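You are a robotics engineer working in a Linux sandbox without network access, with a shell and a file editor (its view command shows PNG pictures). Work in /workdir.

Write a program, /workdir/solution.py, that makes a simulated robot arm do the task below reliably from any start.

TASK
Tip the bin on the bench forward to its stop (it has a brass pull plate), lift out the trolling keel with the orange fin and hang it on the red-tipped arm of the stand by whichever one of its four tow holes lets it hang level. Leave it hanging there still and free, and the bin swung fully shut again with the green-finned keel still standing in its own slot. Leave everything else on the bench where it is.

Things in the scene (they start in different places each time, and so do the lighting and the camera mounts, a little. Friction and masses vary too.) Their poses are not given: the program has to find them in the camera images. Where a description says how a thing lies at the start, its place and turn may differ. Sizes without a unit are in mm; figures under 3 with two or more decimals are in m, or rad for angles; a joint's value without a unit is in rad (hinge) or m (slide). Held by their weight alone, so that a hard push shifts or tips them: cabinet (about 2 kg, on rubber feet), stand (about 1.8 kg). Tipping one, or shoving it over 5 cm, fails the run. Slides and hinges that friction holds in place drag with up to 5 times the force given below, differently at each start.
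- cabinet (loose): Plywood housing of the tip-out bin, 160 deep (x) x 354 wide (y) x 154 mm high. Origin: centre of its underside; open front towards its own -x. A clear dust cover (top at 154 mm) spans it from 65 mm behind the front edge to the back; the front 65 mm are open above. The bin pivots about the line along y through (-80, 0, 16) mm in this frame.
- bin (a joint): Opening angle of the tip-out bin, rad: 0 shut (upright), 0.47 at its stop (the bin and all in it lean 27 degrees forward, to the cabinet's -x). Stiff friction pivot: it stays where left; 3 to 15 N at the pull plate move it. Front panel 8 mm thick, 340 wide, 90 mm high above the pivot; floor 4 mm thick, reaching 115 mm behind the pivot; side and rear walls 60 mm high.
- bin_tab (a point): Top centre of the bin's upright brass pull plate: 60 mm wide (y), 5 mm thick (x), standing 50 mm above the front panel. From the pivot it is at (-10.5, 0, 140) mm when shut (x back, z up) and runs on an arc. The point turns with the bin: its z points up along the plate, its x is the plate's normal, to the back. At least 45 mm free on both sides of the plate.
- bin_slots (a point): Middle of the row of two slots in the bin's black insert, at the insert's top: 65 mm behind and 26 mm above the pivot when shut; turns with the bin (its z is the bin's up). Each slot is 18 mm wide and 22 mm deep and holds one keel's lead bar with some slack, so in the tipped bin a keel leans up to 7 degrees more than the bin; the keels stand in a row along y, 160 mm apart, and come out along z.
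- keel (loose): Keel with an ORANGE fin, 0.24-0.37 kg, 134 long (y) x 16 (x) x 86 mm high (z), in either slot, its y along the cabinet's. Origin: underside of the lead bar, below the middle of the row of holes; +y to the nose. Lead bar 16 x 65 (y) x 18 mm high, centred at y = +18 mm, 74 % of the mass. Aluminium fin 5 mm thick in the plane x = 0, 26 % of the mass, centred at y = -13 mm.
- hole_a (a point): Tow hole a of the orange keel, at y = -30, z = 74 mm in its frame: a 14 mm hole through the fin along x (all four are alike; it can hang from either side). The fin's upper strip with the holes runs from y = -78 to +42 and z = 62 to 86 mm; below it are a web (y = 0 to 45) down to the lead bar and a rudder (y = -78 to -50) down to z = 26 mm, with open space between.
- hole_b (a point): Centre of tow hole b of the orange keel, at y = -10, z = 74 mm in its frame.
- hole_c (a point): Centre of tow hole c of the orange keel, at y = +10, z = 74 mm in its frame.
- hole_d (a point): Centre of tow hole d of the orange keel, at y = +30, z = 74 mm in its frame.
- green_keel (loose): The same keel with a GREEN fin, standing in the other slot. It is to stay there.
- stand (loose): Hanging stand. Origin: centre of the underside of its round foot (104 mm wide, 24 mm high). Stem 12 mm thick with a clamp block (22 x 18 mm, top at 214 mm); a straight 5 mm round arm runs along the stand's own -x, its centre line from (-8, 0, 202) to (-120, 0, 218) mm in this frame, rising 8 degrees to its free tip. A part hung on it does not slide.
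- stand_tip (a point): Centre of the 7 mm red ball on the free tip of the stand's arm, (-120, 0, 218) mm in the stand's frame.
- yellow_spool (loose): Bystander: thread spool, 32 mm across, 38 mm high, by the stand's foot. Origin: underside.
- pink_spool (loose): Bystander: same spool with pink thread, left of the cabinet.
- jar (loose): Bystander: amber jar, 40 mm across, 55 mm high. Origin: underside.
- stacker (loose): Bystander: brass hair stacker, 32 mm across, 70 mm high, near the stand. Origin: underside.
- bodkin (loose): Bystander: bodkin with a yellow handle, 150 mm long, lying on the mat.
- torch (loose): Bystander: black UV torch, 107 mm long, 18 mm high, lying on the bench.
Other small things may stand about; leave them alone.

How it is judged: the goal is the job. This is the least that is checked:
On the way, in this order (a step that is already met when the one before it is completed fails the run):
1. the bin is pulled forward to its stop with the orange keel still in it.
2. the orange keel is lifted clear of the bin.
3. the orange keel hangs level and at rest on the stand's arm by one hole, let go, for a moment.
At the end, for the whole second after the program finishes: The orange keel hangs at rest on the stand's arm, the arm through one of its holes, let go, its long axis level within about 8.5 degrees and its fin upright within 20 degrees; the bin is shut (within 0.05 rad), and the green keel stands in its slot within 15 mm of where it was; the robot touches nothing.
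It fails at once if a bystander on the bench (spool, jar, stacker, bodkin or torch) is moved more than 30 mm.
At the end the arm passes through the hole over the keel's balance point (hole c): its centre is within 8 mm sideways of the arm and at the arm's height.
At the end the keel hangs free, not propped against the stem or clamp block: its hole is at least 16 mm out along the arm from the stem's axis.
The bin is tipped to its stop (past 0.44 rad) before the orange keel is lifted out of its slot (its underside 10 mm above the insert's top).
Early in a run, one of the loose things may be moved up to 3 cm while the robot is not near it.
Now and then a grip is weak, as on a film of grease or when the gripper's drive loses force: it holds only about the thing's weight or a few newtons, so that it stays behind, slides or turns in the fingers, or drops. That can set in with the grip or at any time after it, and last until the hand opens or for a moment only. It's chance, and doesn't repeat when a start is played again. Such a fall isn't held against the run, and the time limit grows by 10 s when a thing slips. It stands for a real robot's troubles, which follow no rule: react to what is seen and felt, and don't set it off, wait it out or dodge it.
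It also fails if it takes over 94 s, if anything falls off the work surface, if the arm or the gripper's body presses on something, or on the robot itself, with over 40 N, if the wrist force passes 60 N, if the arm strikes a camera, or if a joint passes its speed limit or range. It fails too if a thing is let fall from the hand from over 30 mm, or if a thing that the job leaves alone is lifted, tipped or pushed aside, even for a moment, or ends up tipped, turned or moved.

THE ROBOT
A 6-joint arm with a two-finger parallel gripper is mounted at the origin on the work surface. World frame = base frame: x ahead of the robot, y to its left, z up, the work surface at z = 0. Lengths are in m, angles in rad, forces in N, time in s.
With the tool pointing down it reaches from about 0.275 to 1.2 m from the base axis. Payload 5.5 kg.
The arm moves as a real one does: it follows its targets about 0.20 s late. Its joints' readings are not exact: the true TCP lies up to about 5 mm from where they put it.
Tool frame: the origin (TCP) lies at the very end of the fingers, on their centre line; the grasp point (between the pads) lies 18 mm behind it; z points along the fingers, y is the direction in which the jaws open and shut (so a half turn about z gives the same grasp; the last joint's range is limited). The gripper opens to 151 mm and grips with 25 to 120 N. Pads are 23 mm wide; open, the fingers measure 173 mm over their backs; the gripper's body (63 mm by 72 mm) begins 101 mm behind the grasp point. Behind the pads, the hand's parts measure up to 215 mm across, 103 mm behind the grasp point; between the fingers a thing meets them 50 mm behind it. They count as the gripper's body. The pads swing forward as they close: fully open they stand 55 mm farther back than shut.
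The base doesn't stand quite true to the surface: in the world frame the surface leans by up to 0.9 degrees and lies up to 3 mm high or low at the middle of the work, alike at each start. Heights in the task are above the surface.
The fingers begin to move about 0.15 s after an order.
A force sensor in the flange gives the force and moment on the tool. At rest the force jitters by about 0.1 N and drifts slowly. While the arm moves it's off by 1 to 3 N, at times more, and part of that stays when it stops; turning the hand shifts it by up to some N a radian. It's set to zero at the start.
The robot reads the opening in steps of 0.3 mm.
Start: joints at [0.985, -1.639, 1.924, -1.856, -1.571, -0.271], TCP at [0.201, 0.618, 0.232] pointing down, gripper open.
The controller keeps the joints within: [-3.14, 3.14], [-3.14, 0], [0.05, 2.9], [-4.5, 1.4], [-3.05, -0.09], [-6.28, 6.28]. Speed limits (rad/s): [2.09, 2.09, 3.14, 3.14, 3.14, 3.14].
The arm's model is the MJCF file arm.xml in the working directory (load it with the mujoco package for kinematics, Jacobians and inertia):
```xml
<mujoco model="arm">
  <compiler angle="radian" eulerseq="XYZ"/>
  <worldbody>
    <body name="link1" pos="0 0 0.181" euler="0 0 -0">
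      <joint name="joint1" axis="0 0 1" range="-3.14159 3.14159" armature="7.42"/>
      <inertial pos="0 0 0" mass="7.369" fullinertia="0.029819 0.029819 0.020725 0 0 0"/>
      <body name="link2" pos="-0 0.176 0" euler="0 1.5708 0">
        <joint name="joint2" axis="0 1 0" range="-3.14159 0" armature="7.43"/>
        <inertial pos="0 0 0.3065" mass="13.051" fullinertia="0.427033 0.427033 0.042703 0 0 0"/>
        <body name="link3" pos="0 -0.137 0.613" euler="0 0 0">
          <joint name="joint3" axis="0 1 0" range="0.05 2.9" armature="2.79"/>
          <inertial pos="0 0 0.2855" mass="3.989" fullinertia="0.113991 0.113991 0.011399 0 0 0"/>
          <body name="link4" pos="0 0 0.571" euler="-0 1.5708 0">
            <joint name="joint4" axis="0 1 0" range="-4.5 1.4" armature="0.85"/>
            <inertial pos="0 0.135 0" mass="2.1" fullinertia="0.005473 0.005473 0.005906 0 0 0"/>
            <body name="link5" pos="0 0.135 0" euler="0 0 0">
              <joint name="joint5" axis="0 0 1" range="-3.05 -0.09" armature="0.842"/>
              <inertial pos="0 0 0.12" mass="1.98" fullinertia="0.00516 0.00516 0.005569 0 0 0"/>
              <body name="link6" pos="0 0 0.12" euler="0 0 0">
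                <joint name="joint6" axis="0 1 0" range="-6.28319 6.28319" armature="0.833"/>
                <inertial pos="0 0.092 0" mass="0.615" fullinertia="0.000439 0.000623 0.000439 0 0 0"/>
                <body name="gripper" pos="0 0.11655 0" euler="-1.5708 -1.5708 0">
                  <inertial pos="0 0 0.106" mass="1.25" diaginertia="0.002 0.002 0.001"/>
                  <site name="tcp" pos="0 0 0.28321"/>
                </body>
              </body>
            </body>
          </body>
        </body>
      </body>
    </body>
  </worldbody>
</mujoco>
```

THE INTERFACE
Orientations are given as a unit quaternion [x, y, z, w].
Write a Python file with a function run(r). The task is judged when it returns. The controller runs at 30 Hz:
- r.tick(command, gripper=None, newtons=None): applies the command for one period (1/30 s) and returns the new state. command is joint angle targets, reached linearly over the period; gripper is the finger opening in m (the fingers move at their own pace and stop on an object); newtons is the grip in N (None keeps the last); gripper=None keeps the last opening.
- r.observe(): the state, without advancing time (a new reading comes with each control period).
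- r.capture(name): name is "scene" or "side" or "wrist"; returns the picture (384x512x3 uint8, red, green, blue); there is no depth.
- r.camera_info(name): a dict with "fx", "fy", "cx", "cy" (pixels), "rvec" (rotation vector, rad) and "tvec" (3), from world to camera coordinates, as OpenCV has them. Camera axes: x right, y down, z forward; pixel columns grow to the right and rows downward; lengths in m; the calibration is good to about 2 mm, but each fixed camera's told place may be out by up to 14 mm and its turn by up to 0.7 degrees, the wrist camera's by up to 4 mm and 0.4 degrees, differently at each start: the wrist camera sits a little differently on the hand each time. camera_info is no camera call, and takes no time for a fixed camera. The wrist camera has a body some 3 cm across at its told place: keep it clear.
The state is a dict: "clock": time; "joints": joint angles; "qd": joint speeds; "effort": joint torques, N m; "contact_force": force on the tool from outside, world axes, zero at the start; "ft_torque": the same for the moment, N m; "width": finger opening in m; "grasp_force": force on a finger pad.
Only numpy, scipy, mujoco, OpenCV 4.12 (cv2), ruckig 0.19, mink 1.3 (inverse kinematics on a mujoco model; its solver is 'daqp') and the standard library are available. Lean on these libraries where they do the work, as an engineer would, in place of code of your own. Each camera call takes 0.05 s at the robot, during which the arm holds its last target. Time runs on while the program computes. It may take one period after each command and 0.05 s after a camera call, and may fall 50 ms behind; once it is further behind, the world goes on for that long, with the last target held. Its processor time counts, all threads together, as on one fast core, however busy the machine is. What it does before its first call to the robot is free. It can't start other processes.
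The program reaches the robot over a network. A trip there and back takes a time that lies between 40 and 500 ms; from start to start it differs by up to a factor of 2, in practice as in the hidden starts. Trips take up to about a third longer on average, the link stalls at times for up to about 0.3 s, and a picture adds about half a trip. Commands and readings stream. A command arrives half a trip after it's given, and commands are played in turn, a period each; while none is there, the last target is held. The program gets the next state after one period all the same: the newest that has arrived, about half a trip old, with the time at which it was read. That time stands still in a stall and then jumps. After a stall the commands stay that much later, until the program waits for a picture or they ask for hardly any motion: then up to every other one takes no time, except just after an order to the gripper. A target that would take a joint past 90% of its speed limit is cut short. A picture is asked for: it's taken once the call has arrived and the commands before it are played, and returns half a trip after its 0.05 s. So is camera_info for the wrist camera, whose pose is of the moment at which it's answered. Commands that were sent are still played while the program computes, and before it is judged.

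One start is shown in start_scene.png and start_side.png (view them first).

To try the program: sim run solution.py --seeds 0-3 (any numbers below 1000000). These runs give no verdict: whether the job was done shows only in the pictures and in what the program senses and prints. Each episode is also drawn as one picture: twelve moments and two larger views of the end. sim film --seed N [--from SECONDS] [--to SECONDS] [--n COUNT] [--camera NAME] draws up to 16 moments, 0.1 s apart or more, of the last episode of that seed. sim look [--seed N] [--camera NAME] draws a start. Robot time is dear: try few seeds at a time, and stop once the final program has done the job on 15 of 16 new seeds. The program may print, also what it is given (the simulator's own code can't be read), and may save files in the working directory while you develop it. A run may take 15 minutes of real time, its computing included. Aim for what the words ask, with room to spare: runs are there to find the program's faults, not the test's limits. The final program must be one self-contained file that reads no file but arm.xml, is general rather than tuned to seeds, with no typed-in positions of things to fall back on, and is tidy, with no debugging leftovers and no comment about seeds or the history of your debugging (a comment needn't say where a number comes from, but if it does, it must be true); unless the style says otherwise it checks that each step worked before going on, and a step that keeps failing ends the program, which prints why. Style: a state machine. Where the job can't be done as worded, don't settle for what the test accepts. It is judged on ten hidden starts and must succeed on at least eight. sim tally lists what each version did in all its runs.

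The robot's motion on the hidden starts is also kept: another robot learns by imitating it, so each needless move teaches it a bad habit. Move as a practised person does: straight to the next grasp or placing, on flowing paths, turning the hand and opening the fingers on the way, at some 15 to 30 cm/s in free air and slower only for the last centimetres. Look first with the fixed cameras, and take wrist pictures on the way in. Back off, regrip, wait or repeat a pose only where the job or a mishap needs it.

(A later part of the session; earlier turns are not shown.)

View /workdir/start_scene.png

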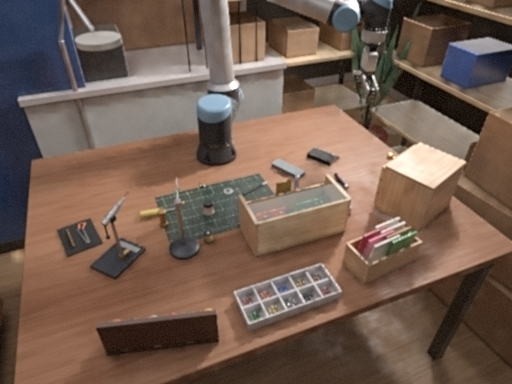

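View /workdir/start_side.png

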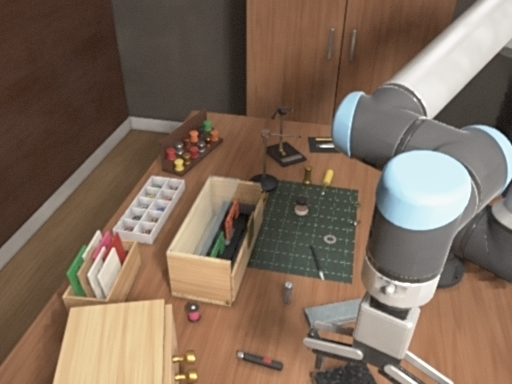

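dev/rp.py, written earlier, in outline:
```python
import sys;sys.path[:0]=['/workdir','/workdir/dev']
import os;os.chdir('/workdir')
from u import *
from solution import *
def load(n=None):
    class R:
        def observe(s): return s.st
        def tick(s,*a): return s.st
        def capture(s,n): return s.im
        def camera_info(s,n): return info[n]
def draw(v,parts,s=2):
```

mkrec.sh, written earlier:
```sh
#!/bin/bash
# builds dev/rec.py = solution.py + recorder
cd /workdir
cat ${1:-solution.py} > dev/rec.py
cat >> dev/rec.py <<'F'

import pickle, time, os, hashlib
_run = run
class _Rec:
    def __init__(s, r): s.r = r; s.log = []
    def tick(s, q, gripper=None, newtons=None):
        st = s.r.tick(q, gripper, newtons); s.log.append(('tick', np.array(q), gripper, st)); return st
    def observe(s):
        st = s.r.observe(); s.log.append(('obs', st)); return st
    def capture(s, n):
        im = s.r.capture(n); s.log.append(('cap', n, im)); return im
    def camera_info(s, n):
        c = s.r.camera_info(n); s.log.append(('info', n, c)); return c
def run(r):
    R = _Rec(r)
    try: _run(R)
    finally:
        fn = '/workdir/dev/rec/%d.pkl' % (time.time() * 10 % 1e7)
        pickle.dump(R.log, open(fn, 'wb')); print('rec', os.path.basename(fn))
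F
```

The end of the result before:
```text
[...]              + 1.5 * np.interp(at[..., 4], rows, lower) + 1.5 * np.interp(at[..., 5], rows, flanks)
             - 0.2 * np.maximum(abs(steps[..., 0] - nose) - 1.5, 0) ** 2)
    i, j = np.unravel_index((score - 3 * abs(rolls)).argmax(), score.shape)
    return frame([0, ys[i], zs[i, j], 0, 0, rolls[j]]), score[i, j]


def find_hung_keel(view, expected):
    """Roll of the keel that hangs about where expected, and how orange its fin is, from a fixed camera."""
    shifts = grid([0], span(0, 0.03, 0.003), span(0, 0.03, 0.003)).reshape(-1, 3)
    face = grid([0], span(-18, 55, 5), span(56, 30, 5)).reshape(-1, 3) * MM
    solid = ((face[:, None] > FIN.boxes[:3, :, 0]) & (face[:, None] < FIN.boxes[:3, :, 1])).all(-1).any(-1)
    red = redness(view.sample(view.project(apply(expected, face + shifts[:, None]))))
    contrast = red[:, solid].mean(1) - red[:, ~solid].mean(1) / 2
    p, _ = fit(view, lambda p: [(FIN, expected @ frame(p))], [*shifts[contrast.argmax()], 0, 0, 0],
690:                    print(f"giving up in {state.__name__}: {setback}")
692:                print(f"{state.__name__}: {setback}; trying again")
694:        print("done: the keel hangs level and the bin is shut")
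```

```bash
cd /workdir; dev/mkrec.sh; cp dev/rec.py dev/sw.py; cat >> dev/sw.py <<'F'

def _watch(s):
    s.go()
    for _ in range(34): s.bot.wrist_view(settle=1)
    return None
Job.shut_bin=_watch
F
sim run dev/sw.py --seeds 33-35; cd dev; python - <<'E'
from rp import *
ims=[]
for n in (-3,-2,-1):
    log,W,F,b=load(n);W=W[-33:]
    v=W[-1];g=lambda v:v.image[110:200,236:276].mean(2)
    ims+=[draw(v,[],4)[300:1000,850:1200]]
    # strip through nose over time
    ims+=[cv2.resize(np.hstack([w.image[110:150,240:272,::-1] for w in W[:33:2]]).astype(np.uint8),(1632,120),interpolation=cv2.INTER_CUBIC)]
    red=lambda v:v.image@np.float32([1,-1.5,.5])
    m=np.zeros((384,512),np.uint8);m[100:175,244:268]=255
    out=[]
    for w in W:
        wm=np.eye(2,3,dtype=np.float32)
        try: cv2.findTransformECC(v.image.mean(2),w.image.mean(2),wm,cv2.MOTION_TRANSLATION,(3,50,1e-5),m,3)
        except Exception: wm[:]=np.nan
        out.append([w.st['clock']-W[0].st['clock'],wm[0,2],wm[1,2]])
    print(np.array(out).T.round(2))
cv2.imwrite('dev/m1.png',np.vstack([np.pad(np.hstack(ims[::2]),((0,0),(0,582),(0,0)))]+ims[1::2]))
E
```

View /workdir/dev/m1.png

```text
seed 33: ran (31.37 s, 0.55 s of it while the program computed)
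  peaks (forces smoothed over 0.04 s; joint_speed as a share of its limit): {'wrist_N': 20.34, 'joint_speed': 0.56}
  printed:
    done: the keel hangs level and the bin is shut
    rec 220834494.pkl
seed 34: ran (29.66 s, 0.68 s of it while the program computed)
  peaks (forces smoothed over 0.04 s; joint_speed as a share of its limit): {'wrist_N': 20.31, 'joint_speed': 0.41}
  printed:
    done: the keel hangs level and the bin is shut
    rec 220832939.pkl
seed 35: ran (30.87 s, 0.47 s of it while the program computed)
  peaks (forces smoothed over 0.04 s; joint_speed as a share of its limit): {'wrist_N': 18.8, 'joint_speed': 0.37}
  printed:
    done: the keel hangs level and the bin is shut
    rec 220834273.pkl
seed 33 drawn, picture: /workdir/pics/film_45_33.png
seed 34 drawn, picture: /workdir/pics/film_45_34.png
seed 35 drawn, picture: /workdir/pics/film_45_35.png
3 run
[[ 0.    0.27  0.52  0.77  1.02  1.26  1.52  1.77  2.03  2.28  2.53  2.8   3.05  3.3   3.55  3.81  4.06  4.32  4.57  4.84  5.1   5.35  5.59  5.87  6.12  6.38  6.63  6.88  7.12  7.38  7.64  7.88
   8.14]
 [ 0.01  0.01  0.02  0.   -0.    0.   -0.01  0.01 -0.01  0.01  0.   -0.   -0.01  0.01 -0.    0.    0.   -0.    0.   -0.01 -0.01 -0.01 -0.01 -0.01 -0.01 -0.01  0.   -0.    0.01 -0.   -0.01 -0.
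  -0.  ]
 [ 0.06 -0.    0.04 -0.01 -0.    0.02 -0.01 -0.02 -0.02  0.01  0.   -0.    0.    0.    0.03 -0.01 -0.02 -0.   -0.01  0.01  0.    0.01  0.01  0.    0.01 -0.02  0.01 -0.02  0.   -0.01 -0.01 -0.02
  -0.  ]]
[[ 0.    0.3   0.58  0.87  1.14  1.43  1.72  2.02  2.3   2.59  2.87  3.15  3.43  3.71  3.98  4.27  4.53  4.83  5.11  5.39  5.68  5.95  6.24  6.53  6.82  7.11  7.4   7.68  7.97  8.24  8.53  8.82
   9.09]
 [ 0.04 -0.03  0.02 -0.02 -0.01  0.01 -0.03 -0.01 -0.01 -0.01 -0.   -0.   -0.02  0.    0.   -0.02 -0.01  0.01 -0.01 -0.02 -0.01 -0.02 -0.   -0.   -0.01 -0.01 -0.   -0.   -0.   -0.   -0.01 -0.02
  -0.  ]
 [ 0.01 -0.02  0.01 -0.02 -0.01 -0.   -0.02 -0.   -0.01 -0.02 -0.01  0.    0.01  0.01  0.01  0.    0.    0.    0.01 -0.01 -0.01 -0.    0.    0.    0.    0.   -0.01 -0.    0.    0.    0.    0.01
   0.  ]]
[[ 0.    0.28  0.57  0.85  1.13  1.42  1.68  1.97  2.26  2.55  2.82  3.1   3.38  3.66  3.94  4.22  4.49  4.78  5.07  5.33  5.62  5.91  6.19  6.48  6.74  7.03  7.31  7.58  7.86  8.15  8.42  8.69
   8.98]
 [-0.02  0.27 -0.07  0.12  0.    0.02  0.01  0.03  0.02  0.01  0.02  0.02  0.01  0.02  0.01  0.02 -0.01 -0.02  0.03 -0.    0.01 -0.01  0.01  0.01  0.01  0.01  0.01  0.02  0.02  0.02 -0.01 -0.02
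  -0.  ]
 [-0.01  0.01 -0.01 -0.   -0.01  0.01 -0.01  0.01 -0.   -0.    0.01  0.01  0.    0.02  0.01 -0.02  0.02  0.02  0.01  0.01 -0.01 -0.01 -0.01  0.02  0.    0.   -0.   -0.    0.02 -0.02  0.01  0.
  -0.  ]]
```

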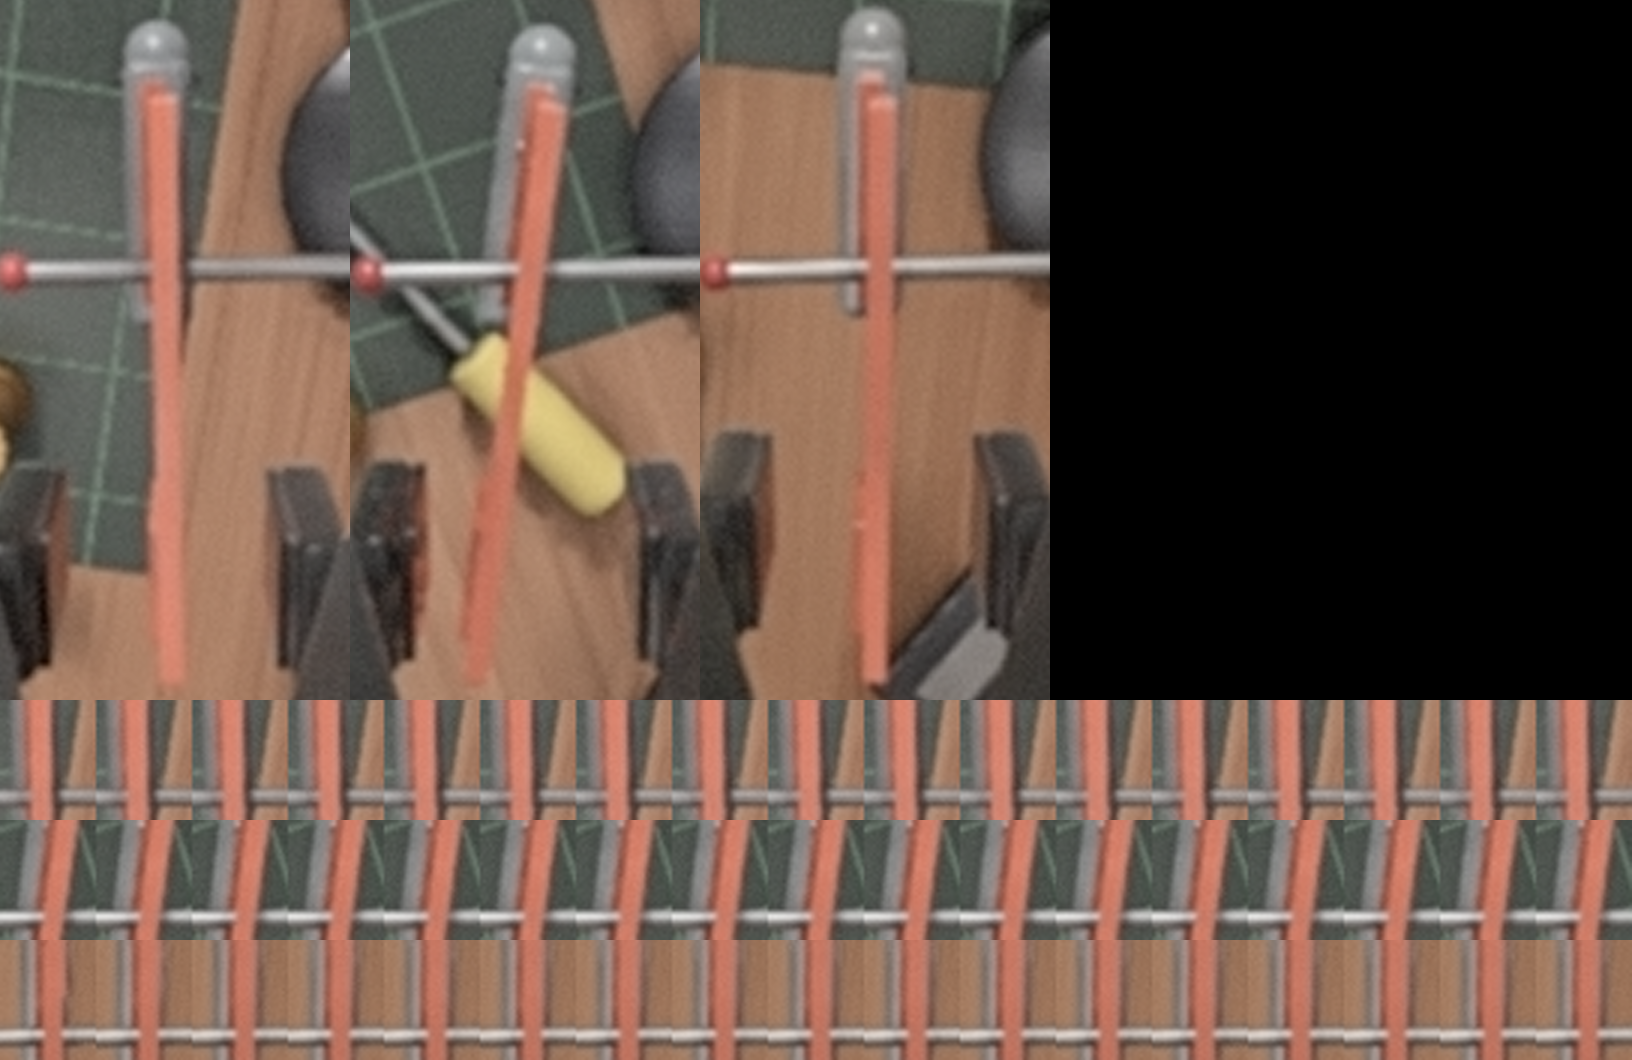

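```bash
cd /workdir/dev; python - <<'E'
from rp import *
for n in (-3,-2,-1):
    log,W,F,b=load(n);W=W[-33:];v=W[-1]
    m=np.zeros((384,512),np.uint8);m[74:104,244:270]=255
    out=[]
    for w in W:
        wm=np.eye(2,3,dtype=np.float32);cv2.findTransformECC(v.image.mean(2),w.image.mean(2),wm,cv2.MOTION_TRANSLATION,(3,50,1e-5),m,3);out.append(wm[1,2])
    print(np.round(out,2))
E
cd ..; sim run solution.py --seeds 100-105
```

```text
[ 0.36 -0.16  0.05 -0.02 -0.02  0.01  0.    0.01 -0.    0.   -0.01 -0.01  0.01 -0.01 -0.01 -0.01  0.01  0.01 -0.02  0.01 -0.01  0.01  0.02  0.   -0.03  0.    0.01  0.    0.01 -0.    0.02  0.01 -0.  ]
[ 0.14 -0.18  0.02  0.02  0.02  0.01  0.    0.03  0.02  0.    0.01  0.    0.01  0.02 -0.    0.02  0.02  0.01  0.01  0.    0.03  0.02  0.01  0.02 -0.01  0.02  0.01  0.03  0.02  0.02  0.01  0.01 -0.  ]
[-0.33  0.3  -0.1   0.05 -0.01 -0.05  0.01 -0.01 -0.03  0.01 -0.03  0.01 -0.01 -0.01 -0.02  0.02 -0.02  0.01 -0.02  0.02  0.01 -0.01  0.    0.02 -0.02  0.02  0.02  0.03  0.01  0.    0.01 -0.   -0.  ]
seed 100: ran (25.9 s, 0.59 s of it while the program computed)
  peaks (forces smoothed over 0.04 s; joint_speed as a share of its limit): {'wrist_N': 21.68, 'joint_speed': 0.41}
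  printed:
    done: the keel hangs level and the bin is shut
seed 101: ran (25.47 s, 0.57 s of it while the program computed)
  peaks (forces smoothed over 0.04 s; joint_speed as a share of its limit): {'wrist_N': 18.41, 'joint_speed': 0.35}
  printed:
    done: the keel hangs level and the bin is shut
seed 102: ran (26.68 s, 0.64 s of it while the program computed)
  peaks (forces smoothed over 0.04 s; joint_speed as a share of its limit): {'wrist_N': 19.43, 'joint_speed': 0.58}
  printed:
    done: the keel hangs level and the bin is shut
seed 103: ran (25.54 s, 0.53 s of it while the program computed)
  peaks (forces smoothed over 0.04 s; joint_speed as a share of its limit): {'wrist_N': 24.43, 'joint_speed': 0.4}
  printed:
    done: the keel hangs level and the bin is shut
seed 104: ran (26.43 s, 0.68 s of it while the program computed)
  peaks (forces smoothed over 0.04 s; joint_speed as a share of its limit): {'wrist_N': 21.54, 'joint_speed': 0.4}
  printed:
    done: the keel hangs level and the bin is shut
seed 105: ran (26.99 s, 0.72 s of it while the program computed)
  peaks (forces smoothed over 0.04 s; joint_speed as a share of its limit): {'wrist_N': 19.91, 'joint_speed': 0.37}
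  printed:
    done: the keel hangs level and the bin is shut
seed 100 drawn, picture: /workdir/pics/film_51_100.png
seed 101 drawn, picture: /workdir/pics/film_51_101.png
seed 102 drawn, picture: /workdir/pics/film_51_102.png
seed 103 drawn, picture: /workdir/pics/film_51_103.png
seed 104 drawn, picture: /workdir/pics/film_51_104.png
seed 105 drawn, picture: /workdir/pics/film_51_105.png
6 run
```

```bash
cd /workdir; sim run solution.py --seeds 106-110 | grep -v drawn;  sim run solution.py --seeds 111-115 | grep -v drawn
```

```text
seed 106: ran (27.58 s, 0.63 s of it while the program computed)
  peaks (forces smoothed over 0.04 s; joint_speed as a share of its limit): {'wrist_N': 19.31, 'joint_speed': 0.38}
  printed:
    done: the keel hangs level and the bin is shut
seed 107: ran (26.89 s, 0.71 s of it while the program computed)
  peaks (forces smoothed over 0.04 s; joint_speed as a share of its limit): {'wrist_N': 19.36, 'joint_speed': 0.35}
  printed:
    done: the keel hangs level and the bin is shut
seed 108: ran (25.73 s, 0.7 s of it while the program computed)
  peaks (forces smoothed over 0.04 s; joint_speed as a share of its limit): {'wrist_N': 26.94, 'joint_speed': 0.41}
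  printed:
    done: the keel hangs level and the bin is shut
seed 109: ran (26.77 s, 0.75 s of it while the program computed)
  peaks (forces smoothed over 0.04 s; joint_speed as a share of its limit): {'wrist_N': 25.13, 'joint_speed': 0.39}
  printed:
    done: the keel hangs level and the bin is shut
seed 110: ran (27.25 s, 0.74 s of it while the program computed)
  peaks (forces smoothed over 0.04 s; joint_speed as a share of its limit): {'wrist_N': 24.55, 'joint_speed': 0.38}
  printed:
    done: the keel hangs level and the bin is shut
5 run
seed 111: ran (30.87 s, 0.94 s of it while the program computed)
  peaks (forces smoothed over 0.04 s; joint_speed as a share of its limit): {'wrist_N': 20.0, 'joint_speed': 0.51}
  printed:
    lift_keel: the keel stayed behind in the bin; trying again
    done: the keel hangs level and the bin is shut
seed 112: ran (26.17 s, 0.66 s of it while the program computed)
  peaks (forces smoothed over 0.04 s; joint_speed as a share of its limit): {'wrist_N': 19.6, 'joint_speed': 0.4}
  printed:
    done: the keel hangs level and the bin is shut
seed 113: ran (25.87 s, 0.8 s of it while the program computed)
  peaks (forces smoothed over 0.04 s; joint_speed as a share of its limit): {'wrist_N': 20.82, 'joint_speed': 0.52}
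  printed:
    done: the keel hangs level and the bin is shut
seed 114: ran (27.33 s, 0.69 s of it while the program computed)
  peaks (forces smoothed over 0.04 s; joint_speed as a share of its limit): {'wrist_N': 19.0, 'joint_speed': 0.42}
  printed:
    done: the keel hangs level and the bin is shut
seed 115: ran (26.63 s, 0.66 s of it while the program computed)
  peaks (forces smoothed over 0.04 s; joint_speed as a share of its limit): {'wrist_N': 23.96, 'joint_speed': 0.33}
  printed:
    done: the keel hangs level and the bin is shut
5 run
```

```bash
cd /workdir; for s in $(seq 100 115); do sim film --seed $s --n 2 --camera scene | tail -1; done; python -c "
import cv2,glob,os
f=sorted(glob.glob('pics/*'),key=os.path.getmtime)[-1];print(f,cv2.imread(f).shape)"; sim tally | tail -25
```

```text
picture: /workdir/pics/part_1_100.png
picture: /workdir/pics/part_2_101.png
picture: /workdir/pics/part_3_102.png
picture: /workdir/pics/part_4_103.png
picture: /workdir/pics/part_5_104.png
picture: /workdir/pics/part_6_105.png
picture: /workdir/pics/part_7_106.png
picture: /workdir/pics/part_8_107.png
picture: /workdir/pics/part_9_108.png
picture: /workdir/pics/part_10_109.png
picture: /workdir/pics/part_11_110.png
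picture: /workdir/pics/part_12_111.png
picture: /workdir/pics/part_13_112.png
picture: /workdir/pics/part_14_113.png
picture: /workdir/pics/part_15_114.png
picture: /workdir/pics/part_16_115.png
pics/part_16_115.png (450, 1200, 3)
versions 1-6: 9 runs
version 7, dev/rec.py: 7 runs, on seeds 2-8; peak wrist force 29 N, highest fall 2 mm, largest shift of a thing to be left alone 62 mm
version 8, dev/rec.py: 8 runs, on seeds 6-7,9-14; peak wrist force 27 N, highest fall 0 mm, largest shift of a thing to be left alone 52 mm
version 9, dev/rec.py: 6 runs, on seeds 15-20; peak wrist force 23 N, highest fall 1 mm, largest shift of a thing to be left alone 3 mm
version 10, dev/rec.py: 6 runs, on seeds 21-26; peak wrist force 22 N, highest fall 1 mm, largest shift of a thing to be left alone 51 mm
version 11, dev/inj.py: 1 runs, on seeds 27; peak wrist force 22 N, highest fall 0 mm, largest shift of a thing to be left alone 3 mm
version 12, dev/inj.py: 1 runs, on seeds 28; peak wrist force 20 N, highest fall 3 mm, largest shift of a thing to be left alone 5 mm
version 13, dev/inj.py: 1 runs, on seeds 29; peak wrist force 20 N, highest fall 0 mm, largest shift of a thing to be left alone 2 mm
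version 14, dev/inj.py: 1 runs, on seeds 30; peak wrist force 19 N, highest fall 0 mm, largest shift of a thing to be left alone 3 mm
version 15, dev/inj.py: 1 runs, on seeds 31; peak wrist force 20 N, highest fall 1 mm, largest shift of a thing to be left alone 2 mm
version 16, dev/inj.py: 1 runs, on seeds 32; peak wrist force 20 N, highest fall 0 mm, largest shift of a thing to be left alone 1 mm
version 17, dev/sw.py: 3 runs, on seeds 33-35; peak wrist force 20 N, highest fall 0 mm, largest shift of a thing to be left alone 54 mm
version 18, solution.py as it stands: 16 runs, on seeds 100-115; peak wrist force 27 N, highest fall 1 mm, largest shift of a thing to be left alone 3 mm
```

```bash
cd /workdir; python - <<'E'
import cv2,numpy as np
ims=[]
for i,s in enumerate(range(100,116)):
    im=cv2.imread(f'pics/part_{i+1}_{s}.png')
    c=cv2.resize(im[170:345,690:1050],None,fx=1.4,fy=1.4,interpolation=cv2.INTER_CUBIC);cv2.putText(c,str(s),(5,18),0,.6,(0,255,255),2);ims.append(c)
cv2.imwrite('dev/m1.png',np.vstack([np.hstack(ims[i:i+4]) for i in range(0,16,4)]))
E
sim film --seed 111 --from 10 --to 18 --n 12 --camera wrist | tail -1; sim tally | head -12
```

View /workdir/dev/m1.png

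View /workdir/pics/part_17_111.png

```text
picture: /workdir/pics/part_17_111.png
versions 1-6: 9 runs
version 7, dev/rec.py: 7 runs, on seeds 2-8; peak wrist force 29 N, highest fall 2 mm, largest shift of a thing to be left alone 62 mm
version 8, dev/rec.py: 8 runs, on seeds 6-7,9-14; peak wrist force 27 N, highest fall 0 mm, largest shift of a thing to be left alone 52 mm
version 9, dev/rec.py: 6 runs, on seeds 15-20; peak wrist force 23 N, highest fall 1 mm, largest shift of a thing to be left alone 3 mm
version 10, dev/rec.py: 6 runs, on seeds 21-26; peak wrist force 22 N, highest fall 1 mm, largest shift of a thing to be left alone 51 mm
version 11, dev/inj.py: 1 runs, on seeds 27; peak wrist force 22 N, highest fall 0 mm, largest shift of a thing to be left alone 3 mm
version 12, dev/inj.py: 1 runs, on seeds 28; peak wrist force 20 N, highest fall 3 mm, largest shift of a thing to be left alone 5 mm
version 13, dev/inj.py: 1 runs, on seeds 29; peak wrist force 20 N, highest fall 0 mm, largest shift of a thing to be left alone 2 mm
version 14, dev/inj.py: 1 runs, on seeds 30; peak wrist force 19 N, highest fall 0 mm, largest shift of a thing to be left alone 3 mm
version 15, dev/inj.py: 1 runs, on seeds 31; peak wrist force 20 N, highest fall 1 mm, largest shift of a thing to be left alone 2 mm
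version 16, dev/inj.py: 1 runs, on seeds 32; peak wrist force 20 N, highest fall 0 mm, largest shift of a thing to be left alone 1 mm
version 17, dev/sw.py: 3 runs, on seeds 33-35; peak wrist force 20 N, highest fall 0 mm, largest shift of a thing to be left alone 54 mm
```

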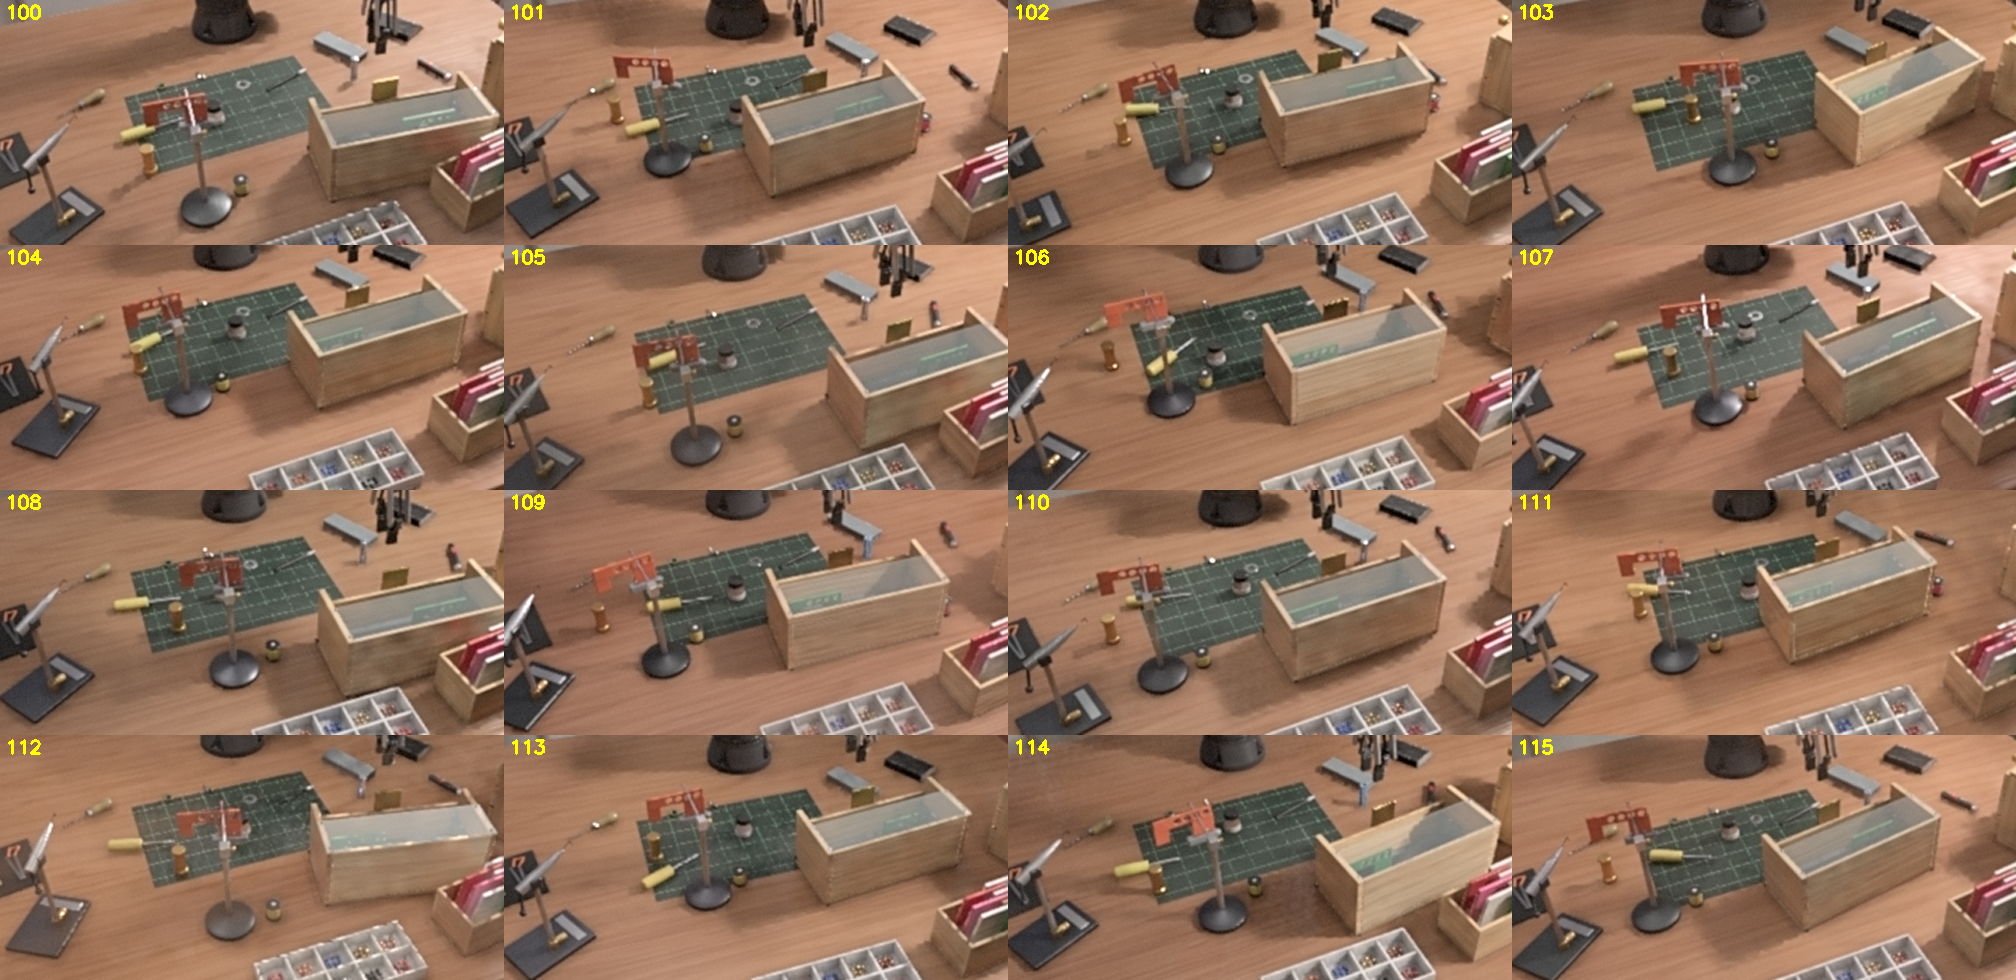

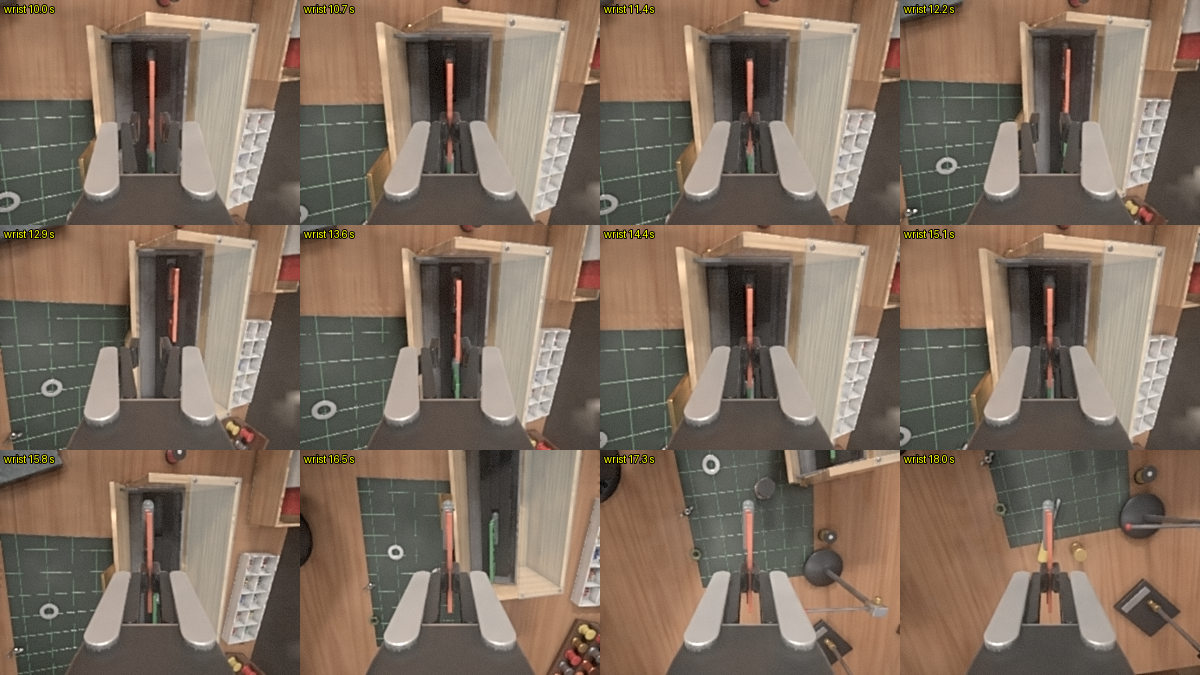

